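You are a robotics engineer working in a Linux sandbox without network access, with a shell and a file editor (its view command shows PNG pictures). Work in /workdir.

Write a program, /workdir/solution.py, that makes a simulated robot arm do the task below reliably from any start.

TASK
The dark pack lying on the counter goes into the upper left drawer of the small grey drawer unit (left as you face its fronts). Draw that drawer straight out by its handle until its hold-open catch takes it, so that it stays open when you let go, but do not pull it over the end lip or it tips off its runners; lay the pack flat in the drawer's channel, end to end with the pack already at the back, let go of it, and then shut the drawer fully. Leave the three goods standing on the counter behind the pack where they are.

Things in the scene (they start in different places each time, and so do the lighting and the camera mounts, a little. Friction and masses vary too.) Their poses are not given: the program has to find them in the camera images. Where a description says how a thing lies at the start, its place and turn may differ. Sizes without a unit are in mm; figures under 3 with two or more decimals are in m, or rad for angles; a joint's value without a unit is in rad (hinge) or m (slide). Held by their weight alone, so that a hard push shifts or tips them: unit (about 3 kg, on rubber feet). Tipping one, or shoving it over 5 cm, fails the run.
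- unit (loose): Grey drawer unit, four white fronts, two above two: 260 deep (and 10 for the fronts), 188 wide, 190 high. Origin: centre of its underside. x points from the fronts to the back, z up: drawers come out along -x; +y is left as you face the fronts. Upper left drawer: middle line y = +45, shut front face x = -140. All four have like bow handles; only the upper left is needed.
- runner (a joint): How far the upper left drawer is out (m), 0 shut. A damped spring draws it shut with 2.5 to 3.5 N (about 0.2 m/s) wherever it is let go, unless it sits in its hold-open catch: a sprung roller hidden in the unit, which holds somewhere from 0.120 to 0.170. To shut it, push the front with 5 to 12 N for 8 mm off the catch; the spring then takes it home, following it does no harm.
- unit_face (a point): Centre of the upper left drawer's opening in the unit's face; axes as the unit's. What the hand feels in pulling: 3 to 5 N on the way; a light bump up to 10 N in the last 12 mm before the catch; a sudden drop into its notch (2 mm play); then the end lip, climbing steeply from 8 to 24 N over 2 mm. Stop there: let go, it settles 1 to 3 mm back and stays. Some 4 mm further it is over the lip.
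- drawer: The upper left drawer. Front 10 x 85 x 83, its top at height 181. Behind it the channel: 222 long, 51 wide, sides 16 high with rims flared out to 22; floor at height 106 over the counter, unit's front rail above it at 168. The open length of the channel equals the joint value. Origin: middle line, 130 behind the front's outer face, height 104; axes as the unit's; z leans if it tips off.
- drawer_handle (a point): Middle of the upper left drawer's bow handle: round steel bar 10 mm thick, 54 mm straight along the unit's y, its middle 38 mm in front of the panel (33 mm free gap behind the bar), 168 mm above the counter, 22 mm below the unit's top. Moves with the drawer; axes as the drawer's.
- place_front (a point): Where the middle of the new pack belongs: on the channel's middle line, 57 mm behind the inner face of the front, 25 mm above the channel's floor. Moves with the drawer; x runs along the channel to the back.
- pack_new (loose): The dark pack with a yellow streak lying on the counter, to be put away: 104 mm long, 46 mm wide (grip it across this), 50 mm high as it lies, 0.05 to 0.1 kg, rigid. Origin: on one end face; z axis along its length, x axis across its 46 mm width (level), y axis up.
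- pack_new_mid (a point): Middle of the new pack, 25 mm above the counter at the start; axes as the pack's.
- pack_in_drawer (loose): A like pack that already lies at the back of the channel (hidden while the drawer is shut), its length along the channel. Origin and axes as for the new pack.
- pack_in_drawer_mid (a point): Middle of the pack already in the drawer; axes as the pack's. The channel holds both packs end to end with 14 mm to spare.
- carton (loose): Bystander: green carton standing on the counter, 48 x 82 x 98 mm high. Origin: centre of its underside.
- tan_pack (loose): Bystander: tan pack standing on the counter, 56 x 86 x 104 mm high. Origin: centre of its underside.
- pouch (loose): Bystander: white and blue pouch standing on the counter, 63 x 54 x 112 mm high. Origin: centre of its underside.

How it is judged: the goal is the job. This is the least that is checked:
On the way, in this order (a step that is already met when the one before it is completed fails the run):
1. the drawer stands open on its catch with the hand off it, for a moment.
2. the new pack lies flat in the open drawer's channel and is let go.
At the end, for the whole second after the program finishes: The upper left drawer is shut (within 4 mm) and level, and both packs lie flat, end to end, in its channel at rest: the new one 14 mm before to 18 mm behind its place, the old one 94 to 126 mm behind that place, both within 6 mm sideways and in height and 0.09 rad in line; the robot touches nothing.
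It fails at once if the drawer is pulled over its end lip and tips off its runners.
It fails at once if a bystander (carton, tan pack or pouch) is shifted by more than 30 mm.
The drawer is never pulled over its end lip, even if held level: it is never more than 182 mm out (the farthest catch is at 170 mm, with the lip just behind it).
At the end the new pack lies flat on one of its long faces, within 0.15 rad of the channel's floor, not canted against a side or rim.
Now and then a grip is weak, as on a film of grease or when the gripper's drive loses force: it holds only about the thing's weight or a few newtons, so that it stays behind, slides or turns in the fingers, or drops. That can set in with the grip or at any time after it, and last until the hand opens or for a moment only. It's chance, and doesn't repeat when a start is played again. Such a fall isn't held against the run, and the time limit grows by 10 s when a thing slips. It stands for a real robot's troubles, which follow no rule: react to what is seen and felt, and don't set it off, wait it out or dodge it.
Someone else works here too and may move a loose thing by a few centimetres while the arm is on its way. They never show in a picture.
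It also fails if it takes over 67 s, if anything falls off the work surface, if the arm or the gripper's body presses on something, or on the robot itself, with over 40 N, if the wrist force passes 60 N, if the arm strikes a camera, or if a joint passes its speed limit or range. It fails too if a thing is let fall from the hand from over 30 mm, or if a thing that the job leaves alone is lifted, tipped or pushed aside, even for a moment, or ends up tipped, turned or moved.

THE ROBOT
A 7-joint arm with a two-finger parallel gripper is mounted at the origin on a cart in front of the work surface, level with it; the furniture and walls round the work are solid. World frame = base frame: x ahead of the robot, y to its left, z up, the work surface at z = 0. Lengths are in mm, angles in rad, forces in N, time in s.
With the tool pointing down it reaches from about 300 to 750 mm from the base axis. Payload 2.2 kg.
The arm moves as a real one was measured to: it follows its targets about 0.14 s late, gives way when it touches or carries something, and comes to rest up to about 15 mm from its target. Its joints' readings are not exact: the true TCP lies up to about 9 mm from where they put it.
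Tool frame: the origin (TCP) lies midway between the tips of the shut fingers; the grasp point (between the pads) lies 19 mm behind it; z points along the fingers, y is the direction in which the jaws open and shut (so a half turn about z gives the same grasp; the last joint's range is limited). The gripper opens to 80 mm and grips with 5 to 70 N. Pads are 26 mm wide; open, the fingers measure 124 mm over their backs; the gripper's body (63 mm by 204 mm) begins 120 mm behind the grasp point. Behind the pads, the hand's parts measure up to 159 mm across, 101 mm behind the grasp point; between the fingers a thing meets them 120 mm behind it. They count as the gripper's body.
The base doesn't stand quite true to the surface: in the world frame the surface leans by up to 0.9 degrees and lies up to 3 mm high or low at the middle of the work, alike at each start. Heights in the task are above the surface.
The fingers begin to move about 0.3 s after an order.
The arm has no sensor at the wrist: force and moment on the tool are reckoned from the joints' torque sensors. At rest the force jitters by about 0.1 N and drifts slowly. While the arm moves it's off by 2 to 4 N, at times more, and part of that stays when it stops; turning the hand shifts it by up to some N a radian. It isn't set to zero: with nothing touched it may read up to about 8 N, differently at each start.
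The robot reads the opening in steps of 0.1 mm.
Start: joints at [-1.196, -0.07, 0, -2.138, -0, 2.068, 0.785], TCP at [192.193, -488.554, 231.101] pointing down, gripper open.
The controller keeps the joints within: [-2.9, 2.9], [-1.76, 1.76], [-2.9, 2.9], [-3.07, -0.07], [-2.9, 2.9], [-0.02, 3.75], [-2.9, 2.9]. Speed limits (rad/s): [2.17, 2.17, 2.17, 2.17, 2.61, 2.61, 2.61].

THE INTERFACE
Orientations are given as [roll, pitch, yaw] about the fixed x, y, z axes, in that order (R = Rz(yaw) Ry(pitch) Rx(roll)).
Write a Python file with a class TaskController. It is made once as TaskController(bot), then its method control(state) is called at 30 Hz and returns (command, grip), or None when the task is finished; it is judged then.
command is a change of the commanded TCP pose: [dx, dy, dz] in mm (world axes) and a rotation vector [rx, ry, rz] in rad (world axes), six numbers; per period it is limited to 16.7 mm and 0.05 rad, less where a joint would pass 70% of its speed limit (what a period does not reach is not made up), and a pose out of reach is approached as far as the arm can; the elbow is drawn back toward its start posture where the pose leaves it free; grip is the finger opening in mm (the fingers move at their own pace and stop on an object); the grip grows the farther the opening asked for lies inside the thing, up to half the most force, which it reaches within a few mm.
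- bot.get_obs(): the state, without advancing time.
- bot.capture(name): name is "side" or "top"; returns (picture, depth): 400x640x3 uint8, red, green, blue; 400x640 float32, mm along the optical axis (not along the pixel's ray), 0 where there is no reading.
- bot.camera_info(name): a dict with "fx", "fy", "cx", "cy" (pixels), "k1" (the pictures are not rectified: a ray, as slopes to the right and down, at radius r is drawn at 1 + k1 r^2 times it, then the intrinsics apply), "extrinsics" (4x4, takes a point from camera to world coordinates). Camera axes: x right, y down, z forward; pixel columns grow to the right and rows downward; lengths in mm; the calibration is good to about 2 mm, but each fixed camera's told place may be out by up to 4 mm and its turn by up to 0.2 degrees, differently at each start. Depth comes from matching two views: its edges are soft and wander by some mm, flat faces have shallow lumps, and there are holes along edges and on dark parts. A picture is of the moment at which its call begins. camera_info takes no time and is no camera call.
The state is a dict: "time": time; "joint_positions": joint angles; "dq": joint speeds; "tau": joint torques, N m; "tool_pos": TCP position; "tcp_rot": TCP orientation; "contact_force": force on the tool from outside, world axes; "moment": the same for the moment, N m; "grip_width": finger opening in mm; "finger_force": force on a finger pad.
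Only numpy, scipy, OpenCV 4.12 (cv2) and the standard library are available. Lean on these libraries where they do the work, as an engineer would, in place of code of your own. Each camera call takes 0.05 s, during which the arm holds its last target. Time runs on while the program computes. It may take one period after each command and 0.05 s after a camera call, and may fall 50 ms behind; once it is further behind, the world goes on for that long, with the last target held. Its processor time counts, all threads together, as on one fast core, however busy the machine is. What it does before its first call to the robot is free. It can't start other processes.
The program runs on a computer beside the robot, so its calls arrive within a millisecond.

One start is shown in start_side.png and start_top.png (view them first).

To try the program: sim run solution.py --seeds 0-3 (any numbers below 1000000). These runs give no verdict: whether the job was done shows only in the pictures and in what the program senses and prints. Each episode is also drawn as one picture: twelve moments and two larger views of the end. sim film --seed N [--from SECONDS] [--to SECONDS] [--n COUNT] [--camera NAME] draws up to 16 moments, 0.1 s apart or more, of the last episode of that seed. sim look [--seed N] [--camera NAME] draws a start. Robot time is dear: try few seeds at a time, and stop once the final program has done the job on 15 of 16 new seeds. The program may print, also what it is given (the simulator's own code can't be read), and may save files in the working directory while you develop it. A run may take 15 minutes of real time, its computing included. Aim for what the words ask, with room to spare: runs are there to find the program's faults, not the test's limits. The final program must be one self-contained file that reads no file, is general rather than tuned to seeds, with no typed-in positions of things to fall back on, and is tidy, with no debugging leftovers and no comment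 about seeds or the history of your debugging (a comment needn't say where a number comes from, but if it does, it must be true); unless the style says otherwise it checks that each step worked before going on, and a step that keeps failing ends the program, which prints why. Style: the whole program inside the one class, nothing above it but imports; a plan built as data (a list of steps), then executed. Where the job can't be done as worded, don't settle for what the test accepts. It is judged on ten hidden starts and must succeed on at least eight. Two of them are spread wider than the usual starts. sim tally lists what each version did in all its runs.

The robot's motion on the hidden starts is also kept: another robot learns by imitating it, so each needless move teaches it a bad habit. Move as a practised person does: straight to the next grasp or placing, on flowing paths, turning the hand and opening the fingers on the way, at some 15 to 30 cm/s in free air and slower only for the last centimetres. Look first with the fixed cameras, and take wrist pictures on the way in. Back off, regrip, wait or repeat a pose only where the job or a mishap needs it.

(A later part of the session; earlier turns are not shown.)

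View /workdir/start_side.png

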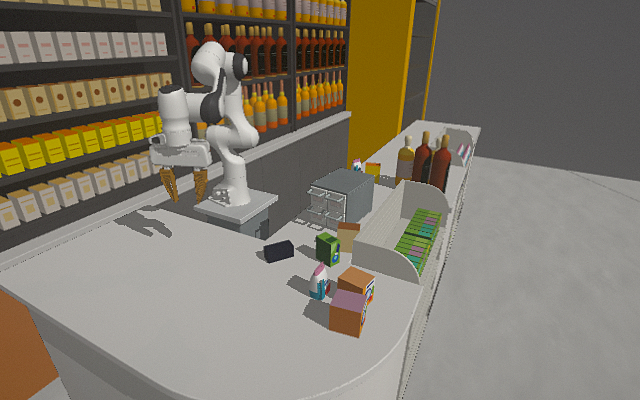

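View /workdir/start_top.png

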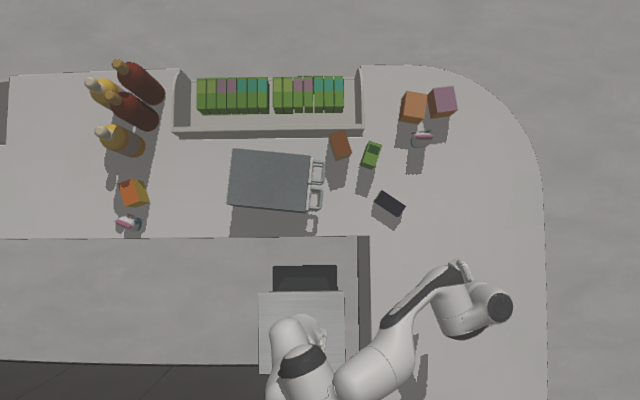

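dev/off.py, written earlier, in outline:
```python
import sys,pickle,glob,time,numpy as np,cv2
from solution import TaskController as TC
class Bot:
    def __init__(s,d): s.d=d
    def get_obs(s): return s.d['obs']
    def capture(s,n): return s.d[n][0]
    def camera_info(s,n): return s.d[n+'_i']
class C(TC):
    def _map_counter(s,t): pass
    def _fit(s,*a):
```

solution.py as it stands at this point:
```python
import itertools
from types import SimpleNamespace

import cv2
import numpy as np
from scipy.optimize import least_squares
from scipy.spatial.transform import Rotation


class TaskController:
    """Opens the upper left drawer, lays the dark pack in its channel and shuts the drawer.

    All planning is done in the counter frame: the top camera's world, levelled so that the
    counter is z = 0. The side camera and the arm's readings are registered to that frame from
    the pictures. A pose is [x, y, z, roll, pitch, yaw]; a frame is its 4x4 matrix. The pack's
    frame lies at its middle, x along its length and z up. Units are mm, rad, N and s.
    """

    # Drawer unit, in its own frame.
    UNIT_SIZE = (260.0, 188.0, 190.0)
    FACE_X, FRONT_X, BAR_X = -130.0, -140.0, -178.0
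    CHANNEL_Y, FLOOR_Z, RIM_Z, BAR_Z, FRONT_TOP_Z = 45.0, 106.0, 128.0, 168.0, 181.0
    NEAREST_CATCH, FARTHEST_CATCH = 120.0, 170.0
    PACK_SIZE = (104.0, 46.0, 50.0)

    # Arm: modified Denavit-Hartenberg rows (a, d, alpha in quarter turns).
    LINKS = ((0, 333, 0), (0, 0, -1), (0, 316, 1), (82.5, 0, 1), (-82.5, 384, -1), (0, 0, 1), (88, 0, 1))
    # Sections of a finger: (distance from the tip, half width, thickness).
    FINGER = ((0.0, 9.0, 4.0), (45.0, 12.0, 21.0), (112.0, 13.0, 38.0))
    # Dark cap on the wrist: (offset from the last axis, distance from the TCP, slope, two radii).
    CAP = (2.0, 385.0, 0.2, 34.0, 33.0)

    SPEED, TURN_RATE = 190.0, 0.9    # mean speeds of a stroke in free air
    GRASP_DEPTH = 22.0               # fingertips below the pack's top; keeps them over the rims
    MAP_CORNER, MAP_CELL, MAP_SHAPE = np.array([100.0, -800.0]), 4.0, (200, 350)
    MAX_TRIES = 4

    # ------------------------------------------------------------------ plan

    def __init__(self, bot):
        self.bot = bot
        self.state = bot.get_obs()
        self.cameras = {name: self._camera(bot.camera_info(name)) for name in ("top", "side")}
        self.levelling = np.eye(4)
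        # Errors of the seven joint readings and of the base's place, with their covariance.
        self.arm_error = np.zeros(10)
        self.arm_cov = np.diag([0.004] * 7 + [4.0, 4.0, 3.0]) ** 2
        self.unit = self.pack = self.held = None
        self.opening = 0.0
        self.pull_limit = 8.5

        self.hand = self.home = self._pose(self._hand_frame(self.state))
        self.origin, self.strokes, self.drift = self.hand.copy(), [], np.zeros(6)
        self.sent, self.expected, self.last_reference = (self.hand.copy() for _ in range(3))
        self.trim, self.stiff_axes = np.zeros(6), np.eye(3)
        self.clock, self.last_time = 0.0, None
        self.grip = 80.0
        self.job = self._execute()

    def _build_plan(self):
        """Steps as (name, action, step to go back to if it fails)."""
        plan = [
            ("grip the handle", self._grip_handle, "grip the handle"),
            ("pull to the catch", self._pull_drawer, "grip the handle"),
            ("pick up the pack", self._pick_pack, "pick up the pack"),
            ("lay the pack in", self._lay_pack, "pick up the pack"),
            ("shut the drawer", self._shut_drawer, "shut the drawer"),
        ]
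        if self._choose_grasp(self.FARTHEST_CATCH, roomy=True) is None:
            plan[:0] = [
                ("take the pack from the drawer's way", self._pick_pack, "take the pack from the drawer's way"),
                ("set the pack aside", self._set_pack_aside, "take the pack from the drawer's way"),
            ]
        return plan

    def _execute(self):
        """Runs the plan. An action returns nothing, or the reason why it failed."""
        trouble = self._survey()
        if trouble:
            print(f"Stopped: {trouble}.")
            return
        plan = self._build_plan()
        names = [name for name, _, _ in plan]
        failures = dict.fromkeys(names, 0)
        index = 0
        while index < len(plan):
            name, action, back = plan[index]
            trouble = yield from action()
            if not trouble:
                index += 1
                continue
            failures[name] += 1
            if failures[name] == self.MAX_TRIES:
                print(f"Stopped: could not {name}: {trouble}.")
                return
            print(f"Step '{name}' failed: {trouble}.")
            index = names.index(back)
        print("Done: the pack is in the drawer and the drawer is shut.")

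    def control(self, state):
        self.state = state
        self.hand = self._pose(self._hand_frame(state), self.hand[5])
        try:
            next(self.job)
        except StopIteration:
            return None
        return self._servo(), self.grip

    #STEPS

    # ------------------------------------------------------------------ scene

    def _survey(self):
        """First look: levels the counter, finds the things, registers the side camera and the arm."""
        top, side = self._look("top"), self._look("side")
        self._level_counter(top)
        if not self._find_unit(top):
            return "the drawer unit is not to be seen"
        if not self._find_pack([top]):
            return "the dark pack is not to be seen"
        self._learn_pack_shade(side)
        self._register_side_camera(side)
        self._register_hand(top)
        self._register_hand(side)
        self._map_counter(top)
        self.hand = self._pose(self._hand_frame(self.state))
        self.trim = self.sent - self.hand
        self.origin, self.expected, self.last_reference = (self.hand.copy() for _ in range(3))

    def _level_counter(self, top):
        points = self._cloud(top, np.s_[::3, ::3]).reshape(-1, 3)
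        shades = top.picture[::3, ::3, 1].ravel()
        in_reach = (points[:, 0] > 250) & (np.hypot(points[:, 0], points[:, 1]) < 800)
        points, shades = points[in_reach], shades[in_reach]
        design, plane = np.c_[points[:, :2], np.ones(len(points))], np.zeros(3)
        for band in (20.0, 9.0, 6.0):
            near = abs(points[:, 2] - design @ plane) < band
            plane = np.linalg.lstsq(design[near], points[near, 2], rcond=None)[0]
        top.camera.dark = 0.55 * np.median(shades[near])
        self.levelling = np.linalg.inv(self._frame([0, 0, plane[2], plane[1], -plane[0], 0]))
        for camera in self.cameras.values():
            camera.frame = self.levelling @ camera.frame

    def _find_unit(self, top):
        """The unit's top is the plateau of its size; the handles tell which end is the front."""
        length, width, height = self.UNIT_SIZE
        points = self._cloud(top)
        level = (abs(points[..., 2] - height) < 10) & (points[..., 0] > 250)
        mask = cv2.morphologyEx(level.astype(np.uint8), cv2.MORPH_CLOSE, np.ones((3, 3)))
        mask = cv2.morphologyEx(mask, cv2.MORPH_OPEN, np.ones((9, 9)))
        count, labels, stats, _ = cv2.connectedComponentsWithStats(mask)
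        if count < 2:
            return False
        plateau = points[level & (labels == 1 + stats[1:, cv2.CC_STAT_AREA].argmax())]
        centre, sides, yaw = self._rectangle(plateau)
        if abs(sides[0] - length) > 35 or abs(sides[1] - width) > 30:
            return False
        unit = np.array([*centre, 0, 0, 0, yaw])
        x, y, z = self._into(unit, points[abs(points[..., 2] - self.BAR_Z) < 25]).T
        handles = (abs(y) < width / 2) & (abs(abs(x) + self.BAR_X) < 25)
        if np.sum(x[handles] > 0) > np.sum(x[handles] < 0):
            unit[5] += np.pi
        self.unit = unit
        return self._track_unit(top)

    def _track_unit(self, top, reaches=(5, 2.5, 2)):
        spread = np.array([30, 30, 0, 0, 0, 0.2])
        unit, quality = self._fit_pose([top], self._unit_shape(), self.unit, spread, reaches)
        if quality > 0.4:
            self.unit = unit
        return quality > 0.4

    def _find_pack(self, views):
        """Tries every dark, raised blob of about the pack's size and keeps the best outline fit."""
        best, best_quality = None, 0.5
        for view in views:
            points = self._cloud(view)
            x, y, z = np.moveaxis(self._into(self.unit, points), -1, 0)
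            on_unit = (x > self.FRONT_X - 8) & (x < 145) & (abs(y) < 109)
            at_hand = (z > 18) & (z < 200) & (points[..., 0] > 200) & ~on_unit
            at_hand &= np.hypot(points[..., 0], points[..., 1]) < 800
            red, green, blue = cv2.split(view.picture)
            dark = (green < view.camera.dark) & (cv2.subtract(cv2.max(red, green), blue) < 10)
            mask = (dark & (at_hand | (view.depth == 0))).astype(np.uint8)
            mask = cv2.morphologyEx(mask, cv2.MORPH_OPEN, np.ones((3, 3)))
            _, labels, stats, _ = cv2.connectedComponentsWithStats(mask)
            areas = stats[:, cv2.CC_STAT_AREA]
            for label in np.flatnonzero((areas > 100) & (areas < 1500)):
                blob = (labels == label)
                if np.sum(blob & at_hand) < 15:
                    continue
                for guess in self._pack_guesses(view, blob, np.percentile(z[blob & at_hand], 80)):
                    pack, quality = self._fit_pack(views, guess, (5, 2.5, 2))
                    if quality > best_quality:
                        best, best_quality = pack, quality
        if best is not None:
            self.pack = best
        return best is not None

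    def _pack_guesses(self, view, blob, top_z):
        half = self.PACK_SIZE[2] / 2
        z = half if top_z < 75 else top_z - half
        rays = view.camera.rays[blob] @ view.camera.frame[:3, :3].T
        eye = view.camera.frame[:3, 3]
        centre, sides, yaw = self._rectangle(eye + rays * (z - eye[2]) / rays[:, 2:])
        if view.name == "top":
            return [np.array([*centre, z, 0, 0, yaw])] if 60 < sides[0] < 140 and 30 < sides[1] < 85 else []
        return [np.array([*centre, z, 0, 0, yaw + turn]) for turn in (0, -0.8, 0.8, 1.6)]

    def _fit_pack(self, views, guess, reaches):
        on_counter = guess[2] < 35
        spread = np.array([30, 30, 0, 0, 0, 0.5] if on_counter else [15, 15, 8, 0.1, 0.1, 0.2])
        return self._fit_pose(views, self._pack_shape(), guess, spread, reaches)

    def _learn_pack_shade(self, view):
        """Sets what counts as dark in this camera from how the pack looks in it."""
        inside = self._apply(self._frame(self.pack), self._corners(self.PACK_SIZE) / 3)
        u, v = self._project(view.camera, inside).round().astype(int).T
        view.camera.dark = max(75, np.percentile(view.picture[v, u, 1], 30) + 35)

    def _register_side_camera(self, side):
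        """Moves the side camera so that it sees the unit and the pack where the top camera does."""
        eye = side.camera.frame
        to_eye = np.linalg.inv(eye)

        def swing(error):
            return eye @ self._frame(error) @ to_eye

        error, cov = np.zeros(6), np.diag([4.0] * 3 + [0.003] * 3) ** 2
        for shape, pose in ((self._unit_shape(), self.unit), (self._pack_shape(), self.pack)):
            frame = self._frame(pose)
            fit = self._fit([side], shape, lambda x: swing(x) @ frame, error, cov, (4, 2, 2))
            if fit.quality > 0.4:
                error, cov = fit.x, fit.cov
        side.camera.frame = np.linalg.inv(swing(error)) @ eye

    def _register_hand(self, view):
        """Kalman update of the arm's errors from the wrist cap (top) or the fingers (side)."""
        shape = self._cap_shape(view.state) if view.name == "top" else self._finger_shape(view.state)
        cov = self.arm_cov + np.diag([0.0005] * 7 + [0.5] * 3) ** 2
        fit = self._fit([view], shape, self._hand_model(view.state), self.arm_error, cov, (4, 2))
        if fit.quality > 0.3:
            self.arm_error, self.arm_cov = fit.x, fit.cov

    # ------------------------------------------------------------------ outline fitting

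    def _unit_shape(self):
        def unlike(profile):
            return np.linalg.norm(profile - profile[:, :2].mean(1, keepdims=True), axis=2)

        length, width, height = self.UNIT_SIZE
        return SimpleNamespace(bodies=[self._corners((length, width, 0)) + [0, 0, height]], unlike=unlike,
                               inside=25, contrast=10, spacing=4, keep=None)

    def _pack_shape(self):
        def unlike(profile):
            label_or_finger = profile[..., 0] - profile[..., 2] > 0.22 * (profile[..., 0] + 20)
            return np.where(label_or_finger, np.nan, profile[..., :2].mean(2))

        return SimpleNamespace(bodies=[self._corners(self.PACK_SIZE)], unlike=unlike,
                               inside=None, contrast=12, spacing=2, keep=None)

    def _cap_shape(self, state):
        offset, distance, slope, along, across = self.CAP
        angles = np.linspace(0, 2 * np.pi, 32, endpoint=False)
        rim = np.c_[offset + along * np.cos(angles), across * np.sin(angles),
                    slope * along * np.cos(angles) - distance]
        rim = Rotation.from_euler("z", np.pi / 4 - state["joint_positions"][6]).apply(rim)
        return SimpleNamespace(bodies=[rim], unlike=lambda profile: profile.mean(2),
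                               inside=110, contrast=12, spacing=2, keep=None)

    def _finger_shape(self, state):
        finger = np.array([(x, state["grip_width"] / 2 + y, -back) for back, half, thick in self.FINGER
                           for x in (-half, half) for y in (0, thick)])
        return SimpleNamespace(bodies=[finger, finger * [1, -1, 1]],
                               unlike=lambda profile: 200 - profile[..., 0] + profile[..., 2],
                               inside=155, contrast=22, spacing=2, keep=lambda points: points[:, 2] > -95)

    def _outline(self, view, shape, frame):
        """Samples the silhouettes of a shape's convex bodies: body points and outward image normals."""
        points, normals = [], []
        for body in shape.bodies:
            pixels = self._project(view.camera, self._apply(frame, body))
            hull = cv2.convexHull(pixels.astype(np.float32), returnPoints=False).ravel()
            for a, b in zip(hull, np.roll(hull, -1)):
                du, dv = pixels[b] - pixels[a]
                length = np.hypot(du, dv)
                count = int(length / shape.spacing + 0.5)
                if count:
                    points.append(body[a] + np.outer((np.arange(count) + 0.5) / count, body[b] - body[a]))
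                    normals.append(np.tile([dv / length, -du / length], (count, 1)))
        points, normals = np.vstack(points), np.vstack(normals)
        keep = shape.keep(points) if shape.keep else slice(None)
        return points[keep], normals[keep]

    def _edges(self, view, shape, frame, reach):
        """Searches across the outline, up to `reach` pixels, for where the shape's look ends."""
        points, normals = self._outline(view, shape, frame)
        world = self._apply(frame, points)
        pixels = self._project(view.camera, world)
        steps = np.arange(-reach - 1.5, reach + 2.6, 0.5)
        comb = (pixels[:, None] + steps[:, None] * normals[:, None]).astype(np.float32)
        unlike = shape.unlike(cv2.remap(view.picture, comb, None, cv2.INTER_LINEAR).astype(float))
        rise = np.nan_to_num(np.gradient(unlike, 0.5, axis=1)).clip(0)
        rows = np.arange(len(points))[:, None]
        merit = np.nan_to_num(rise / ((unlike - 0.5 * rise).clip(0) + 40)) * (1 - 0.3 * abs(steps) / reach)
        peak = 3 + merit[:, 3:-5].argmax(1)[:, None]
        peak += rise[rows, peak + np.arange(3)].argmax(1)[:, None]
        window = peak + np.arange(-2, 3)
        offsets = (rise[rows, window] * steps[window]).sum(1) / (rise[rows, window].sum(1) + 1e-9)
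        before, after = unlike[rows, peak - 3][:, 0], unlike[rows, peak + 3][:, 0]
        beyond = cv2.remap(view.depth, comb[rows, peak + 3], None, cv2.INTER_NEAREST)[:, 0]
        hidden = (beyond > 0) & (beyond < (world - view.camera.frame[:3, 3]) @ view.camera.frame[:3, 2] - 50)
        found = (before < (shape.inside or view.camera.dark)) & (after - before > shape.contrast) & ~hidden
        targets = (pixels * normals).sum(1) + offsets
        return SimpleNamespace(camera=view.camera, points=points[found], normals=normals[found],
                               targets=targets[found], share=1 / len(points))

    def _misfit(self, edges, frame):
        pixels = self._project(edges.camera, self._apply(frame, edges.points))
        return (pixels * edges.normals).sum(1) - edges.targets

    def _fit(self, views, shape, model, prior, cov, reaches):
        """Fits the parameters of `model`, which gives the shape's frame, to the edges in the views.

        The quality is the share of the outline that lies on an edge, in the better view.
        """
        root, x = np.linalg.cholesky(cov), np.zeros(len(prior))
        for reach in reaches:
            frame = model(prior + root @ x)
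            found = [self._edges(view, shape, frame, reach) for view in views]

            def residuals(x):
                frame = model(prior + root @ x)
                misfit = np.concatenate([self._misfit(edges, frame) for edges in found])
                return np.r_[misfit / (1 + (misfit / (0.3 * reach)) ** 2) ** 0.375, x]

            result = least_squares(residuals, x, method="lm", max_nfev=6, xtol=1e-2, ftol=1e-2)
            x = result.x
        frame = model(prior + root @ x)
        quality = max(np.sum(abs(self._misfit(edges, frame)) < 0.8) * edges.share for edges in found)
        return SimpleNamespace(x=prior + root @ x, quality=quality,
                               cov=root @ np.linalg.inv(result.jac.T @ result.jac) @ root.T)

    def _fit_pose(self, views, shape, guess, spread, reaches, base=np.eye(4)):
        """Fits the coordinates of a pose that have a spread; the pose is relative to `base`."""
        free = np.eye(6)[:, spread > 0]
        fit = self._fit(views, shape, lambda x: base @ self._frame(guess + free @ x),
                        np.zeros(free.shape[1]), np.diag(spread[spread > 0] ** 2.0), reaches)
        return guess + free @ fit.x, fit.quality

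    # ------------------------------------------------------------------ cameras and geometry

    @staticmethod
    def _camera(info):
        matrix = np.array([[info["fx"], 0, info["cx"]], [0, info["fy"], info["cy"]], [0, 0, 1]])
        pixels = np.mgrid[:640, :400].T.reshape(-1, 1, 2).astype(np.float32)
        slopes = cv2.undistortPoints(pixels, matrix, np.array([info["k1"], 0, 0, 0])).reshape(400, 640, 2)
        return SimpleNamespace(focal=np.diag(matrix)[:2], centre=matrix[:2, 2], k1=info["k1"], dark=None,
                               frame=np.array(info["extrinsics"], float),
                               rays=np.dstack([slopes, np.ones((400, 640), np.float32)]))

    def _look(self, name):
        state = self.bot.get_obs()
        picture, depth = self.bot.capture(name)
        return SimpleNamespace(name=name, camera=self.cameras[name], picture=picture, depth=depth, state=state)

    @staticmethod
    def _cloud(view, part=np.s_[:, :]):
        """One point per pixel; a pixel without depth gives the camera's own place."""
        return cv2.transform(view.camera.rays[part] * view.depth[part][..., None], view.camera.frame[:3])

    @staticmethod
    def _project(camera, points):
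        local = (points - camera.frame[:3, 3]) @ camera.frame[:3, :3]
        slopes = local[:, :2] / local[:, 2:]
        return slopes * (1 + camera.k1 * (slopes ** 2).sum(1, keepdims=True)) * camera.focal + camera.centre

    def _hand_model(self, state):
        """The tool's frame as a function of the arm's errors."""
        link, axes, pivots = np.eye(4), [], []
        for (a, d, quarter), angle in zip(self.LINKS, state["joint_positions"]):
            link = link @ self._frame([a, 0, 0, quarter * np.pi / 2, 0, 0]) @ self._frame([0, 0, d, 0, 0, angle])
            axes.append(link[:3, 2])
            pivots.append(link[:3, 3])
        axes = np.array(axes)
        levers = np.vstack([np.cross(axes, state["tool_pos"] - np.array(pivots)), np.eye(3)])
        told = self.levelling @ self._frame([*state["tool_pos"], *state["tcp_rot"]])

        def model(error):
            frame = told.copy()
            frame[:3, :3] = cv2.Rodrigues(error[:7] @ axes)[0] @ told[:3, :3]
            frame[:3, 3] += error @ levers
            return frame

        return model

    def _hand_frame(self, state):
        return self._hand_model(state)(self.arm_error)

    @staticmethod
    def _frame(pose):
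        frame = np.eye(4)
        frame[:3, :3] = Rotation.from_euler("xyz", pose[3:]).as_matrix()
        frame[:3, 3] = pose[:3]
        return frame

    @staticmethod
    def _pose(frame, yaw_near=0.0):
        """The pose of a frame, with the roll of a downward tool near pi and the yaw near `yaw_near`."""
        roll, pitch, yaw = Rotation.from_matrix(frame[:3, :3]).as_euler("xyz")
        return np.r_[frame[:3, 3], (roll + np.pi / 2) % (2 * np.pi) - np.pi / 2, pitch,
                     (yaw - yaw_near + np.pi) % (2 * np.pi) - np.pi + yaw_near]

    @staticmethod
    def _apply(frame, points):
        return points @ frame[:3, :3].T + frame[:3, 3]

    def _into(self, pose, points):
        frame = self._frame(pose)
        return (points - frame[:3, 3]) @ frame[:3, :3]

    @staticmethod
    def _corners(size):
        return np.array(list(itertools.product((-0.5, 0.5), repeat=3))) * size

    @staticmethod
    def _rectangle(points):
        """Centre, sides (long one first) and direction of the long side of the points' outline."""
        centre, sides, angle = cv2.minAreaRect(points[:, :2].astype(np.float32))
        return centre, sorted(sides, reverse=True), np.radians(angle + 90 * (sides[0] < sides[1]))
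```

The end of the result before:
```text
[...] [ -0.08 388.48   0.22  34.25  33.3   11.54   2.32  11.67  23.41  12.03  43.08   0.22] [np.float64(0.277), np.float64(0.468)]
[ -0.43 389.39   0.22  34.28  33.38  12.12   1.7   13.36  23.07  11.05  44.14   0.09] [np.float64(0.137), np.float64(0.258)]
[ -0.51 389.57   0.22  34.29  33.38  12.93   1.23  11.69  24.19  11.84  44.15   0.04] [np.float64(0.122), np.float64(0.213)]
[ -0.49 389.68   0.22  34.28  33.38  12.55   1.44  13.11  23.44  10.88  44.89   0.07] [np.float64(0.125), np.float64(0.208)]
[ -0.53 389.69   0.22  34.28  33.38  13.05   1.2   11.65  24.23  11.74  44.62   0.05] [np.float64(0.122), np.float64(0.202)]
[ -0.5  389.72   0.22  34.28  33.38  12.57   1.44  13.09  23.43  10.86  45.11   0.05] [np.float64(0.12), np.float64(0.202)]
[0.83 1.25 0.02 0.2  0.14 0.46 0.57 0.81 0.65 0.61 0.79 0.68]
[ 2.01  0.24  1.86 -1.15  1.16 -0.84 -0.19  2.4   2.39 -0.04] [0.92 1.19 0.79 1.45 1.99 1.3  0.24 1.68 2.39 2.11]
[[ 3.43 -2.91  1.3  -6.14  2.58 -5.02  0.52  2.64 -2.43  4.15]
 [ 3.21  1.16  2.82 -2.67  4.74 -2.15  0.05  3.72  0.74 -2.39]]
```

```bash
cd /workdir; cat > dev/steps.txt <<'E'
# ------------------------------------------------------------------ steps

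    def _grip_handle(self):
        """Comes down with one finger behind the bar and closes lightly on it."""
        self.grip = 26.0
        yield from self._travel(self._handle_pose(self.FRONT_TOP_Z + 22))
        top = self._look("top")
        self._register_hand(top)
        self._follow_unit(top)
        yield
        side = self._look("side")
        self._register_hand(side)
        yield from self._line_up(self._handle_pose(self.FRONT_TOP_Z + 22))
        self._stroke(self._handle_pose(self.BAR_Z - 16), 0.6)
        if (yield from self._until_blocked(self.UP, 8.0, early=0.15)):
            yield from self._lift_off(self.FRONT_TOP_Z + 22)
            return "the fingers met something on the way down"
        yield from self._close_fingers(8.0)
        if not 8.6 < self.state["grip_width"] < 14:
            yield from self._let_go(26.0, self.FRONT_TOP_Z + 22)
            return "the bar is not between the fingers"

    def _pull_drawer(self):
        """Draws the drawer out, creeps through the range of the catch and stops at the end lip."""
        inward = self._frame(self.unit)[:3, 0]
        self.stiff_axes = np.eye(3) - np.outer(inward, inward)
        self._stroke(self._goal() - np.r_[88 * inward, 0, 0, 0], 0.9)
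        self.drift[:3] = -self.CREEP * inward
        drag, at_lip, deadline = [], False, self.clock + 6
        while self.clock < deadline:
            yield
            force, opening = self.state["contact_force"] @ inward, self._felt_opening()
            if opening < self.NEAREST_CATCH - 12:
                drag.append(force)
            excess = force - np.median(drag[-20:] or [force])
            at_lip = opening > self.NEAREST_CATCH - 6 and excess > self.pull_limit
            if at_lip or excess > 14 or opening > self.FARTHEST_CATCH + 6:
                break
        self._halt(self.hand + np.r_[2 * inward, 0, 0, 0], relief=min(excess, 10) / self.STIFFNESS * inward)
        yield from self._let_go(26.0)
        self.opening = opening - 2
        self._stroke(self._raised(self.FRONT_TOP_Z + 20), 0.45)
        self.grip = 44.0 if False else self.grip
        yield from self._finish(early=0.0)
        side = self._look("side")
        self._follow_pack([side])
        if self._seen_opening(side) < max(self.NEAREST_CATCH - 8, self.opening - 12):
            yield from self._wait(1.0)
            self.opening = self._seen_opening(self._look("side"))
            self.pull_limit += 1.5 * at_lip
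            return "the catch did not take the drawer"

    def _pick_pack(self):
        """Flies to the pack, looking again on the way in as it may have been moved, and grips it."""
        for _ in range(4):
            grasp = self._choose_grasp([self.opening])
            if grasp is None:
                return "there is no room for the hand at the pack"
            aimed_at, hover = self.pack, grasp.pose + [0, 0, self.GRASP_DEPTH + 30, 0, 0, 0]
            self.grip = grasp.width
            yield from self._travel(hover)
            top = self._look("top")
            self._register_hand(top)
            yield
            side = self._look("side")
            self._register_hand(side)
            if not self._follow_pack([top, side]):
                yield from self._search_pack()
                return "the pack is not where it was"
            shift = self.pack - aimed_at
            shift[3:] = 0, 0, (shift[5] + np.pi / 2) % np.pi - np.pi / 2
            if np.linalg.norm(shift[:3]) < 5 and abs(shift[5]) < 0.08:
                break
        else:
            return "the pack does not stay put"
        yield from self._line_up(hover + shift)
        self._stroke(grasp.pose + shift, 0.6)
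        if (yield from self._until_blocked(self.UP, 8.0, early=0.1)):
            yield from self._lift_off(hover[2])
            return "the fingers met something on the way down"
        yield from self._close_fingers(30.0)
        if not self._holding():
            yield from self._let_go(grasp.width, hover[2])
            return "the pack is not between the fingers"
        pack = self.pack.copy()
        pack[5] += np.pi * round((self.hand[5] - pack[5]) / np.pi)
        self.held = self._pose(np.linalg.inv(self._frame(self.hand)) @ self._frame(pack))
        self.held[[1, 3, 5]] = 0, np.pi, 0

    def _set_pack_aside(self):
        """Puts the pack on a free part of the counter, already lined up with the drawer."""
        spot = self._free_spot()
        if spot is None:
            return "there is no free place on the counter"
        trouble = yield from self._carry(spot, 20.0)
        if trouble:
            return trouble
        yield from self._lower(spot)
        if not self._holding():
            return (yield from self._lost_pack())
        self.pack, self.held = spot, None
        yield from self._let_go(60.0)

    def _lay_pack(self):
        """Carries the pack over the channel, lowers it to the floor and lets go."""
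        for _ in range(3):
            trouble = yield from self._carry(self._place(), self.UNIT_SIZE[2] + 8 - self.FLOOR_Z)
            if trouble:
                return trouble
            short = yield from self._lower(self._place())
            if not self._holding():
                return (yield from self._lost_pack())
            if short < 5:
                break
        else:
            return "the pack does not go down into the channel"
        self.pack, self.held = self._place(), None
        yield from self._let_go(58.0)
        self._stroke(self._raised(self.FRONT_TOP_Z + 16), 0.5)
        yield from self._finish(early=0.05)
        if not (self._follow_pack([self._look("side")]) and self._pack_stowed()):
            yield from self._search_pack()
            if not self._pack_stowed():
                return "the pack does not lie flat in the channel"

    def _shut_drawer(self):
        """Pushes the handle off the catch with the fingertips; the spring takes the drawer home."""
        inward = self._frame(self.unit)[:3, 0]
        self.grip = 16.0
        ready = self._on_unit(self.BAR_X - self.opening - 32, self.BAR_Z - 12, self._heading(self.unit[5]))
        yield from self._travel(ready, margin=8, early=0.2)
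        push = min(42 + self.push_further, self.opening + 16)
        self._stroke(ready + np.r_[push * inward, 0, 0, 0], 0.4 + push / 150)
        if (yield from self._until_blocked(-inward, 20.0, early=0.0)) or push > self.opening:
            self._stroke(self._goal() - np.r_[15 * inward, 0, 0, 0], 0.4)
        yield from self._wait(0.9)
        self.opening = self._seen_opening(self._look("side"))
        if self.opening > 4:
            self.push_further = self.FARTHEST_CATCH
            return f"it still stands {self.opening:.0f} mm out"

    # ------------------------------------------------------------------ parts of steps

    def _carry(self, spot, height):
        """Brings the pack `height` above `spot`, measuring on the way in how it sits in the fingers."""
        above = np.array([0, 0, height, 0, 0, 0])
        yield from self._travel(self._hand_pose_for(spot) + above)
        if self._holding():
            top = self._look("top")
            self._register_hand(top)
            yield
            side = self._look("side")
            self._register_hand(side)
            self._measure_hold(side)
            yield from self._line_up(self._hand_pose_for(spot) + above)
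        if not self._holding():
            return (yield from self._lost_pack())

    def _lower(self, spot):
        """Lowers the pack until it bears; returns how far above `spot` it stopped."""
        down = self._hand_pose_for(spot)
        drop = self.hand[2] - down[2]
        if drop > 45:
            self._stroke(down + [0, 0, 24, 0, 0, 0], 0.7)
        self._stroke(down - [0, 0, 1.5, 0, 0, 0], 0.85, delay=0.35 * (drop > 45))
        yield from self._until_blocked(self.UP, 7.0, early=-0.15)
        self._halt(self.hand)
        return self.hand[2] - down[2]

    def _lost_pack(self):
        self._halt(self.hand)
        self.held = None
        yield from self._search_pack()
        return "the pack slipped from the fingers"

    def _search_pack(self):
        """Looks for the pack from where the hand is, and then with the arm out of the view."""
        yield from self._wait(0.5)
        if self._find_pack([self._look("top"), self._look("side")]):
            return
        yield from self._lift_off(self.home[2])
        yield from self._travel(self.home, early=0.0)
        if not self._find_pack([self._look("top"), self._look("side")]):
            self.pack = None

    def _holding(self):
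        return 42 < self.state["grip_width"] < 54

    def _close_fingers(self, width):
        self.grip, widths = width, []
        while len(widths) < 14 or (widths[-3] - widths[-1] > 0.25 and len(widths) < 45):
            yield
            widths.append(self.state["grip_width"])

    def _let_go(self, width, rise_to=None):
        self.grip, deadline = width, self.clock + 1.0
        parted = min(width - 1, self.state["grip_width"] + 5)
        while self.state["grip_width"] < parted and self.clock < deadline:
            yield
        if rise_to is not None:
            yield from self._lift_off(rise_to)

    def _lift_off(self, height):
        goal = self._raised(height)
        self._stroke(goal, 0.3 + (goal[2] - self._goal()[2]) / 300)
        yield from self._finish(early=0.0)

    # ------------------------------------------------------------------ poses

    def _on_unit(self, x, z, yaw):
        """A downward tool pose on the drawer's middle line."""
        return np.r_[self._apply(self._frame(self.unit), np.array([x, self.CHANNEL_Y, z])), np.pi, 0, yaw]

    def _handle_pose(self, z):
        return self._on_unit(self.BAR_X - self.opening, z, self._heading(self.unit[5] + np.pi / 2))

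    def _place(self):
        """Where the new pack belongs."""
        x = self.FACE_X - self.opening + 58
        return self._on_unit(x, self.FLOOR_Z + self.PACK_SIZE[2] / 2, self.unit[5]) * [1, 1, 1, 0, 0, 1]

    def _pack_stowed(self):
        if self.pack is None or self.opening < self.NEAREST_CATCH - 8:
            return False
        along, across, up = self._into(self._place(), self.pack[:3])
        turn = np.sin(self.pack[5] - self.unit[5])
        return abs(along) < 14 and abs(across) < 6 and abs(up) < 6 and np.abs([*self.pack[3:5], turn]).max() < 0.12

    def _felt_opening(self):
        return self.BAR_X - self._into(self.unit, self.hand[:3])[0] - (self.state["grip_width"] - 10) / 2

    def _raised(self, height):
        goal = self._goal()
        goal[2] = max(goal[2], height)
        return goal

    def _yaws(self, yaw, place):
        """The equivalents of `yaw`, half a turn apart, that the last joint allows at `place`."""
        middle = np.arctan2(place[1], place[0]) + np.pi / 4
        yaws = yaw + np.pi * np.arange(-4, 5)
        return yaws[abs(yaws - middle) < 2.6]

    def _heading(self, yaw):
        return min(self._yaws(yaw, self.unit), key=lambda y: abs(y - self._goal()[5]))

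    def _laying_yaws(self, lean, place):
        """Tool yaws along the channel at which a hand that leans along its heading leans away from the unit."""
        return [y for y in self._yaws(self.unit[5], place) if lean * np.cos(y - self.unit[5]) < 0.1]

    def _hand_pose_for(self, spot):
        """The tool pose that brings the held pack to `spot`."""
        yaws = self._laying_yaws(self.lean, spot) or self._yaws(self.unit[5], spot)
        yaw = min(yaws, key=lambda y: abs(y - self._goal()[5]))
        return self._pose(self._frame([*spot[:3], 0, 0, yaw]) @ np.linalg.inv(self._frame(self.held)), yaw)

    def _choose_grasp(self, openings, roomy=False, pack=None):
        """The plainest grasp across the pack's width that keeps the hand clear of everything."""
        pack = self.pack if pack is None else pack
        levels = [(16, 74.0, 0.0), (12, 64.0, 0.0)]
        if not roomy:
            levels += [(8, 60.0, 0.0), (8, 64.0, 0.2), (8, 64.0, -0.2), (4, 58.0, 0.0)]
        for margin, width, roll in levels:
            heights, hand = self._obstacles(openings, margin), self._hand_points(width)
            for tilt, shift in ((0, 0), (0, 10), (0.2, 5), (0.35, 8), (0.5, 5)):
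                options = []
                for yaw, side in itertools.product(self._yaws(pack[5], pack), (1, -1)):
                    z = pack[2] + self.PACK_SIZE[2] / 2 - self.GRASP_DEPTH + 10 * np.sin(tilt)
                    offset = side * shift * np.array([np.cos(yaw), np.sin(yaw)])
                    pose = np.r_[pack[:2] + offset, z, np.pi + roll, side * tilt, yaw]
                    lean = side * np.sin(tilt)
                    onward = [abs(y - yaw) for y in self._laying_yaws(lean, self._place())]
                    if onward and self._above(heights, self._apply(self._frame(pose), hand)).all():
                        turning = abs(yaw - self._goal()[5]) + min(onward)
                        options.append(SimpleNamespace(pose=pose, width=width, lean=lean, turning=turning))
                if options:
                    return min(options, key=lambda option: option.turning)
        return None

    def _free_spot(self):
        """The nearest bare spot from which the pack can be picked plainly with the drawer out."""
        heights = self._obstacles(self.CATCH_RANGE, 24)
        hand = self._hand_points(74.0)
        hand = hand @ self._frame([0, 0, 0, np.pi, 0, self.unit[5]])[:3, :3].T + [0, 0, 28]
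        hand = np.vstack([hand, hand * [1, 1, 1] + [0, 0, 0]])
        spots = np.argwhere(cv2.erode(self.bare, self._disc(85))[::4, ::4]) * 4 * self.MAP_CELL + self.MAP_CORNER
        spots = spots[abs(np.linalg.norm(spots, axis=1) - 530) < 130]
        for spot in spots[np.argsort(np.linalg.norm(spots - self.pack[:2], axis=1))]:
            if self._above(heights, hand + [*spot, 0]).all():
                return np.r_[spot, self.PACK_SIZE[2] / 2, 0, 0, self.unit[5]]
        return None

    # ------------------------------------------------------------------ obstacles

    def _map_counter(self, top):
        """Height map of what stands on the counter, but for the unit, the pack and the arm."""
        points = self._cloud(top)
        points[..., 2] = cv2.medianBlur(np.ascontiguousarray(points[..., 2]), 3)
        points = points[(top.depth > 0) & (points[..., 2] < 400) & (points[..., 0] > 250)]
        points = points[np.linalg.norm(points[:, :2] - self.home[:2], axis=1) > 140]
        cells = self._cells(points)
        self.terrain = np.full(self.MAP_SHAPE, -1000, np.float32)
        np.maximum.at(self.terrain, cells, points[:, 2])
        self.terrain = cv2.morphologyEx(self.terrain, cv2.MORPH_CLOSE, np.ones((3, 3)))
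        self._paint(self.terrain, self.pack, (-72, 72), (-42, 42), 0)
        self.bare = (abs(self.terrain) < 14).astype(np.uint8)
        self._paint(self.terrain, self.unit, (-200, 145), (-110, 110), 0)
        self.terrain[self.terrain < 14] = 0

    def _obstacles(self, openings, margin, with_pack=False):
        """The height map with the unit and its drawer at `openings`, widened by `margin`."""
        boxes = [((self.FRONT_X, 130), (-94, 94), self.UNIT_SIZE[2]),
                 ((self.BAR_X - 5, self.FRONT_X), (-83, -7), self.BAR_Z + 5)]
        for out in openings:
            boxes += [((self.FACE_X - out, self.FACE_X), (10, 80), self.RIM_Z),
                      ((self.FRONT_X - out, self.FACE_X - out), (2, 88), self.FRONT_TOP_Z),
                      ((self.BAR_X - 5 - out, self.FRONT_X - out), (7, 83), self.BAR_Z + 5)]
        heights = np.zeros_like(self.terrain)
        if with_pack:
            self._paint(heights, self.pack, (-52, 52), (-25, 25), self.pack[2] + 25)
        for xs, ys, z in sorted(boxes, key=lambda box: box[2]):
            self._paint(heights, self.unit, xs, ys, z)
        heights = cv2.dilate(np.maximum(heights, self.terrain), self._disc(margin))
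        return heights + margin / 2 * (heights > 0)

    def _paint(self, heights, pose, xs, ys, z):
        corners = np.array([(xs[i], ys[j], 0) for i, j in ((0, 0), (0, 1), (1, 1), (1, 0))])
        rows, columns = self._cells(self._apply(self._frame(pose), corners))
        cv2.fillConvexPoly(heights, np.c_[columns, rows].astype(np.int32), float(z))

    def _disc(self, radius):
        return cv2.getStructuringElement(cv2.MORPH_ELLIPSE, (2 * round(radius / self.MAP_CELL) + 1,) * 2)

    def _cells(self, points):
        cells = np.rint((points[..., :2] - self.MAP_CORNER) / self.MAP_CELL).astype(int)
        return tuple(np.moveaxis(cells.clip(0, np.array(self.MAP_SHAPE) - 1), -1, 0))

    def _above(self, heights, points):
        return points[..., 2] > heights[self._cells(points)]

    def _hand_points(self, width):
        """Points on the underside of the hand and of the pack it holds, in the tool frame."""
        backs, _, thicknesses = zip(*self.FINGER)
        points = [(x, side * (width / 2 + share * np.interp(back, backs, thicknesses)), -back)
                  for back in (0, 15, 30, 45, 65, 90, 120) for x in (-13, 0, 13)
                  for side in (-1, 1) for share in (0, 1)]
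        for y in np.linspace(-102, 102, 15):
            points += [(x, y, -139) for x in np.linspace(-32, 32, 5)] + [(-34, y, -180), (34, y, -180)]
        if self.held is None:
            return np.array(points)
        bottom = np.array([(x, y, -25) for x in np.linspace(-52, 52, 8) for y in (-23, -8, 8, 23)])
        return np.vstack([points, self._apply(self._frame(self.held), bottom)])

    # ------------------------------------------------------------------ motion

    def _travel(self, goal, margin=16, early=0.4):
        """Up, across and down as overlapping strokes, in the quickest timing that clears everything."""
        start = self._goal()
        heights = self._obstacles([self.opening], margin, with_pack=self.held is None and self.pack is not None)
        hand = self._hand_points(max(self.grip, self.state["grip_width"]))
        across = (goal - start) * [1, 1, 0, 1, 1, 1]
        share = np.linspace(0, 1, 31)
        poses = start * [1, 1, 0, 1, 1, 1] + np.outer((1 - np.cos(np.pi * share)) / 2, across)
        swept = hand @ Rotation.from_euler("xyz", poses[:, 3:]).as_matrix().swapaxes(1, 2) + poses[:, None, :3]
        needed = heights[self._cells(swept)] - swept[..., 2]
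        for end in (0, -1):
            needed[np.linalg.norm(swept[..., :2] - swept[end, :, :2], axis=2) < 3] = -np.inf
        needed = needed.max(1)

        apex = max(start[2], goal[2], needed.max() + 2)
        rise, fall = apex - start[2], apex - goal[2]
        crossing = max(0.2 + np.linalg.norm(across[:2]) / 230, np.linalg.norm(across[3:]) / self.TURN_RATE)
        options = []
        for stretch, lead, trail in itertools.product((1.0, 0.5, 0.0), *[(0, 0.2, 0.4, 0.6, 0.8, 1)] * 2):
            rising, falling = (max(0.25 + way / 230, stretch * crossing) for way in (rise, fall))
            times = share * crossing
            z = (start[2] + rise * self._ease((times + lead * rising) / rising)
                 - fall * self._ease((times - crossing + (1 - trail) * falling) / falling))
            if (z >= needed).all():
                options.append((lead * rising + trail * falling, rising, falling, lead * rising, trail * falling))
        _, rising, falling, lead, trail = min(options, key=lambda option: option[0])
        self._stroke(start + [0, 0, rise, 0, 0, 0], rising)
        self._stroke(self._goal() + across, crossing, delay=lead)
        self._stroke(goal, falling, delay=max(0, lead + crossing + trail - falling))
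        while self._time_left() > early and (self.held is None or self._holding()):
            yield

    def _line_up(self, goal):
        """Blends in a last correction and waits until the hand is on the vertical through `goal`."""
        change = goal - self._goal()
        self._stroke(goal, 0.2 + np.linalg.norm(change[:3]) / 100 + np.linalg.norm(change[3:]))
        deadline = self.clock + self._time_left() + 1.0
        yield
        while self.clock < deadline and (np.linalg.norm((self.hand - goal)[:2]) > 4
                                         or np.linalg.norm((self.hand - goal)[3:]) > 0.04):
            yield

    def _until_blocked(self, direction, limit, early):
        """Lets the strokes run out; halts and returns True if the force along `direction` rises by `limit`."""
        free = self.state["contact_force"] @ direction
        while self._time_left() > early:
            yield
            if self.state["contact_force"] @ direction - free > limit:
                self._halt(self.hand)
                return True
        return False

    def _finish(self, early):
        while self._time_left() > early:
            yield

    def _wait(self, seconds):
        deadline = self.clock + seconds
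        while self.clock < deadline:
            yield

    def _stroke(self, goal, duration, delay=0.0):
        """Adds a smooth stroke from the present goal to a new one; strokes may overlap."""
        change = goal - self._goal()
        if np.abs(change).max() > 1e-6:
            self.strokes.append((self.clock + delay, duration, change))

    def _halt(self, pose, relief=0.0):
        """Drops all strokes and holds `pose`; `relief` takes up the give of the arm at once."""
        change = self._reference() - self.expected
        self.trim[:3] += (self.expected - self.hand)[:3] * (np.ndim(relief) > 0) + relief
        self.origin, self.expected, self.last_reference = pose.copy(), self.hand.copy(), pose.copy()
        self.strokes, self.drift, self.stiff_axes = [], np.zeros(6), np.eye(3)

    def _goal(self):
        return self.origin + sum(change for _, _, change in self.strokes)

    def _time_left(self):
        return max([start + duration for start, duration, _ in self.strokes], default=-np.inf) - self.clock

    def _reference(self):
        return self.origin + sum(change * self._ease((self.clock - start) / duration)
                                 for start, duration, change in self.strokes)

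    @staticmethod
    def _ease(share):
        return (1 - np.cos(np.pi * np.clip(share, 0, 1))) / 2

    def _servo(self):
        """The reference plus a trim that integrates away the arm's friction and calibration errors."""
        elapsed = self.state["time"] - (self.last_time or self.state["time"] - 1 / 30)
        self.last_time, step = self.state["time"], min(elapsed, 0.05)
        self.expected += (self.last_reference - self.expected) * (1 - np.exp(-elapsed / self.LAG))
        error = (self.expected - self.hand).clip(-self.ERROR_CAP, self.ERROR_CAP)
        error[:3] = self.stiff_axes @ error[:3]
        self.trim = (self.trim + 3.5 * step * error).clip(-4 * self.ERROR_CAP, 4 * self.ERROR_CAP)
        self.clock += step
        self.origin = self.origin + self.drift * step
        self.last_reference = self._reference()
        target = self.last_reference + self.trim + 0.3 * error

        move = target[:3] - self.sent[:3]
        sent_turn = Rotation.from_euler("xyz", self.sent[3:])
        turn = (Rotation.from_euler("xyz", target[3:]) * sent_turn.inv()).as_rotvec()
        scale = 1 / max(1, np.linalg.norm(move) / 16, np.linalg.norm(turn) / 0.049)
        self.sent += scale * (target - self.sent)
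        return np.r_[move, turn] * scale
E
python3 - <<'E'
s=open('solution.py').read()
def rep(a,b):
    global s
    assert s.count(a)==1,a
    s=s.replace(a,b)
rep('#STEPS\n',open('dev/steps.txt').read())
rep("((0.0, 9.0, 4.0), (45.0, 12.0, 21.0), (112.0, 13.0, 38.0))","((0.0, 12.5, 1.5), (45.0, 12.5, 23.5), (112.0, 11.5, 45.0))")
rep("(2.0, 385.0, 0.2, 34.0, 33.0)","(-0.5, 389.7, 0.22, 34.3, 33.4)")
rep("    SPEED, TURN_RATE = 190.0, 0.9    # mean speeds of a stroke in free air\n","""    LAG, STIFFNESS = 0.15, 1.5       # of the arm behind its target; N/mm
    ERROR_CAP = np.array([8.0] * 3 + [0.02] * 3)
    TURN_RATE, CREEP = 0.9, 25.0     # mean turning speed; speed of feeling for the catch
    UP = np.array([0.0, 0.0, 1.0])
""")
rep("    PACK_SIZE =","    CATCH_RANGE = (120.0, 145.0, 170.0)\n    PACK_SIZE =")
rep("        self.pull_limit = 8.5\n","        self.pull_limit, self.push_further, self.lean, self.depth_bias = 8.5, 0.0, 0.0, 0.0\n")
rep("        pack = self.pack.copy()\n","        self.lean, pack = grasp.lean, self.pack.copy()\n")
a=s.index("    def _build_plan");b=s.index("    def control(")
s=s[:a]+'''    def _build_plan(self):
        """The steps, as (name, action), that lead from the present state to the goal."""
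        shut = [("shut the drawer", self._shut_drawer)]
        if self._pack_stowed() or self.push_further:
            return shut
        lay = [("lay the pack in", self._lay_pack)]
        if self.held is not None:
            return lay + shut
        draw = [("grip the handle", self._grip_handle), ("pull to the catch", self._pull_drawer)]
        pick = [("pick up the pack", self._pick_pack)]
        clear = pick + [("set the pack aside", self._set_pack_aside)]
        if self.opening < self.NEAREST_CATCH - 8:
            in_the_way = self._choose_grasp(self.CATCH_RANGE, roomy=True) is None
            return clear * in_the_way + draw + pick + lay + shut
        in_the_way = self._choose_grasp([self.opening]) is None
        return (shut + clear + draw) * in_the_way + pick + lay + shut

    def _execute(self):
        """Runs the plan. An action returns why it failed, if it did; the rest is then planned anew."""
        trouble = self._survey()
        if trouble:
            print(f"Stopped: {trouble}.")
            return
        plan, failures = self._build_plan(), Counter()
        while plan:
            name, action = plan.pop(0)
            trouble = yield from action()
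            if not trouble:
                continue
            failures[name] += 1
            if failures[name] == self.MAX_TRIES or self.pack is None:
                print(f"Stopped: could not {name}: {trouble}.")
                return
            print(f"Trying again to {name}: {trouble}.")
            plan = self._build_plan()
        print("Done: the pack is in the drawer and the drawer is shut.")

'''+s[b:]
rep("import itertools\n","import itertools\nfrom collections import Counter\n")
rep("        self._map_counter(top)\n","        self._map_counter(top)\n        self.depth_bias = self._seen_opening(side)\n")
rep('''        return self._track_unit(top)

    def _track_unit(self, top, reaches=(5, 2.5, 2)):
        spread = np.array([30, 30, 0, 0, 0, 0.2])
        unit, quality = self._fit_pose([top], self._unit_shape(), self.unit, spread, reaches)
        if quality > 0.4:
            self.unit = unit
        return quality > 0.4
''','''        self.unit, quality = self._fit_unit(top, (5, 2.5, 2))
        return quality > 0.3

    def _fit_unit(self, top, reaches):
        return self._fit_pose([top], self._unit_shape(), self.unit, np.array([30, 30, 0, 0, 0, 0.2]), reaches)

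    def _follow_unit(self, top):
        """Keeps the first, unobstructed estimate unless the unit has clearly been moved."""
        unit, quality = self._fit_unit(top, (12, 5, 2))
        if quality > 0.4 and np.linalg.norm((unit - self.unit) * [1, 1, 0, 0, 0, 150]) > 5:
            self.unit = unit

    def _seen_opening(self, side):
        """How far the drawer's front stands out, from the depth on its panel below the handle."""
        x, y, z = self._into(self.unit, self._cloud(side).reshape(-1, 3)).T
        out = self.FRONT_X - x
        panel = (abs(y - self.CHANNEL_Y) < 18) & (z > 104) & (z < 145) & (out > -20) & (out < 200)
        return np.median(out[panel]) - self.depth_bias if panel.sum() > 10 else self.opening

    def _follow_pack(self, views):
        pack, quality = self._fit_pack(views, self.pack, (4, 2))
        if quality < 0.5:
            return self._find_pack(views)
        self.pack = pack
        return True

    def _measure_hold(self, side):
        """Updates how the pack sits in the fingers: along them, across them and turned about the pads."""
        held, quality = self._fit_pose([side], self._pack_shape(), self.held, np.array([2.5, 0, 6, 0, 0.1, 0]),
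                                       (4, 2), base=self._hand_frame(side.state))
        if quality > 0.35:
            self.held = held
''')
rep('''        beyond = cv2.remap(view.depth, comb[rows, peak + 3], None, cv2.INTER_NEAREST)[:, 0]
        hidden = (beyond > 0) & (beyond < (world - view.camera.frame[:3, 3]) @ view.camera.frame[:3, 2] - 50)
''','''        depths = cv2.remap(view.depth, comb[rows, peak + [-3, 3]], None, cv2.INTER_NEAREST)
        distances = (world - view.camera.frame[:3, 3]) @ view.camera.frame[:3, 2:3]
        hidden = ((depths > 0) & (depths < distances - 50)).any(1)
''')
open('solution.py','w').write(s)
E
cat > dev/wrap.txt <<'E'

import pickle, time as _t
_Base=TaskController
class TaskController(_Base):
    def __init__(s,bot):
        s.L=[];s.V=[];s.ev=[];s.phase=''
        np.set_printoptions(precision=2,suppress=True,linewidth=200)
        super().__init__(bot);s.key=int(bot.camera_info('top')['extrinsics'][0,3]*1000)
    def P(s,*a):
        print('%.2f'%s.state['time'],*a)
    def _look(s,n):
        v=super()._look(n);s.V.append({n:[(v.picture,v.depth)],n+'_i':s.bot.camera_info(n),'obs':v.state,'unit':s.unit,'pack':s.pack,'held':s.held,'opening':s.opening,'err':s.arm_error.copy()});return v
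    def _fit(s,*a):
        f=super()._fit(*a);s.q=round(f.quality,2);return f
    def _register_hand(s,v):
        a=s._hand_frame(v.state)[:3,3];super()._register_hand(v)
        if VERB: s.P('hand',v.name,s.q,s._hand_frame(v.state)[:3,3]-a)
    def _measure_hold(s,v):
        a=s.held.copy();super()._measure_hold(v);s.P('hold',s.q,a[[0,2,4]],s.held[[0,2,4]])
    def _follow_pack(s,v):
        a=s.pack.copy();r=super()._follow_pack(v);s.P('pack',r,s.q,s.pack-a);return r
    def _seen_opening(s,v):
        r=super()._seen_opening(v);s.P('seen %.1f had %.1f'%(r,s.opening));return r
    def _lower(s,p):
        r=yield from super()._lower(p);s.P('short',round(r,1),'off',s._into(p,s._apply(s._frame(s.hand),s.held[:3])) if s.held is not None else '');return r
    def _build_plan(s):
        def w(n,a):
            def g():
                s.ev.append((s.state['time'],n))
                if VERB: s.P('>>',n)
                return (yield from a())
            return n,g
        p=super()._build_plan();s.P('plan',len(p),s.key,s.unit[[0,1,5]],s.pack);return [w(*x) for x in p]
    def control(s,st):
        try: r=super().control(st)
        except Exception:
            import traceback;print(traceback.format_exc());r=None
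        s.L.append(np.r_[st['time'],s.hand,s.expected,s.sent,st['contact_force'],st['grip_width'],st['finger_force'],s.grip,s.trim,st['joint_positions']])
        if r is None: pickle.dump(dict(L=np.array(s.L),views=s.V,ev=s.ev,unit=s.unit),open('/workdir/dev/run_%d.pkl'%s.key,'wb'))
        return r
E
cat > dev/go.sh <<'E'
cd /workdir; (cat solution.py; echo "VERB=${2:-0}"; cat dev/wrap.txt) > dev/dbg.py; sim run dev/dbg.py --seeds $1
E
cd dev; cat > off2.py <<'E'
from off import *
for f in sorted(glob.glob('cap*.pkl')):
    d=pickle.load(open(f,'rb'));c=TC(Bot(d));t=time.time();r=c._survey();p=c._build_plan();t=time.time()-t
    g=c._choose_grasp([0] if len(p)>5 else c.CATCH_RANGE);t2=time.time()
    print(f,r,'%.2f'%t,len(p),round(c.depth_bias,1),g and (g.pose,g.width),c._free_spot() if len(p)>5 else '','%.3f'%(time.time()-t2))
E
OMP_NUM_THREADS=1 python3 off2.py
```

```text
cap0.pkl None 0.11 5 -3.4 (array([ 417.42, -395.41,   28.  ,    3.14,    0.  ,   -0.87]), 74.0)  0.000
cap1.pkl None 0.09 5 -0.5 (array([ 437.39, -382.66,   28.  ,    3.14,    0.  ,   -0.37]), 74.0)  0.000
cap2.pkl None 0.10 5 4.6 (array([ 448.83, -354.9 ,   28.  ,    3.14,    0.  ,   -1.23]), 74.0)  0.000
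cap3.pkl None 0.12 5 -0.8 (array([ 460.83, -358.57,   28.  ,    3.14,    0.  ,    0.25]), 74.0)  0.000
cap385054.pkl None 0.11 5 0.8 (array([ 341.07, -338.6 ,   28.  ,    3.14,    0.  ,   -1.24]), 74.0)  0.000
cap387422.pkl None 0.10 5 -4.5 (array([ 474.02, -282.89,   28.  ,    3.14,    0.  ,    0.58]), 74.0)  0.000
cap389937.pkl None 0.10 5 2.7 (array([ 411.12, -354.72,   28.  ,    3.14,    0.  ,   -1.68]), 74.0)  0.000
cap390060.pkl None 0.09 5 5.0 (array([ 428.38, -267.53,   28.  ,    3.14,    0.  ,   -1.09]), 74.0)  0.000
cap390847.pkl None 0.11 5 -1.2 (array([ 524.46, -249.01,   28.  ,    3.14,    0.  ,    0.33]), 74.0)  0.000
cap392818.pkl None 0.09 5 1.5 (array([ 458.66, -351.96,   28.  ,    3.14,    0.  ,   -0.88]), 74.0)  0.000
cap393205.pkl None 0.09 5 5.7 (array([ 554.43, -363.9 ,   28.  ,    3.14,    0.  ,   -0.05]), 74.0)  0.000
cap395149.pkl None 0.09 5 -0.3 (array([ 431.1 , -327.74,   28.  ,    3.14,    0.  ,    0.03]), 74.0)  0.000
cap396799.pkl None 0.12 5 0.5 (array([ 425.98, -438.92,   28.  ,    3.14,    0.  ,    0.71]), 74.0)  0.000
cap399788.pkl None 0.11 5 -0.3 (array([ 502.64, -381.11,   28.  ,    3.14,    0.  ,    0.16]), 74.0)  0.000
cap4.pkl None 0.09 5 3.2 (array([ 369.72, -369.1 ,   28.  ,    3.14,    0.  ,    0.37]), 74.0)  0.000
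cap403622.pkl None 0.09 7 -4.5 (array([ 454.28, -172.33,   32.79,    3.14,    0.5 ,   -0.73]), 74.0) [ 452.   -320.     25.      0.      0.      1.43] 0.009
cap412605.pkl None 0.08 5 5.0 (array([ 425.86, -197.75,   28.  ,    3.14,    0.  ,    1.42]), 74.0)  0.000
cap413824.pkl None 0.10 5 -0.9 (array([ 509.9 , -320.02,   28.  ,    3.14,    0.  ,   -0.38]), 74.0)  0.000
cap414680.pkl None 0.09 5 -3.2 (array([ 565.06, -267.79,   31.43,    3.14,   -0.35,    1.25]), 64.0)  0.000
cap417050.pkl None 0.09 5 1.2 (array([ 496.88, -364.07,   28.  ,    3.14,    0.  ,    1.13]), 74.0)  0.000
cap421050.pkl None 0.09 5 -6.8 (array([ 401.42, -312.31,   28.  ,    3.14,    0.  ,   -0.43]), 74.0)  0.000
cap5.pkl None 0.10 5 2.2 (array([ 391.79, -364.56,   28.  ,    3.14,    0.  ,   -0.39]), 74.0)  0.000
```

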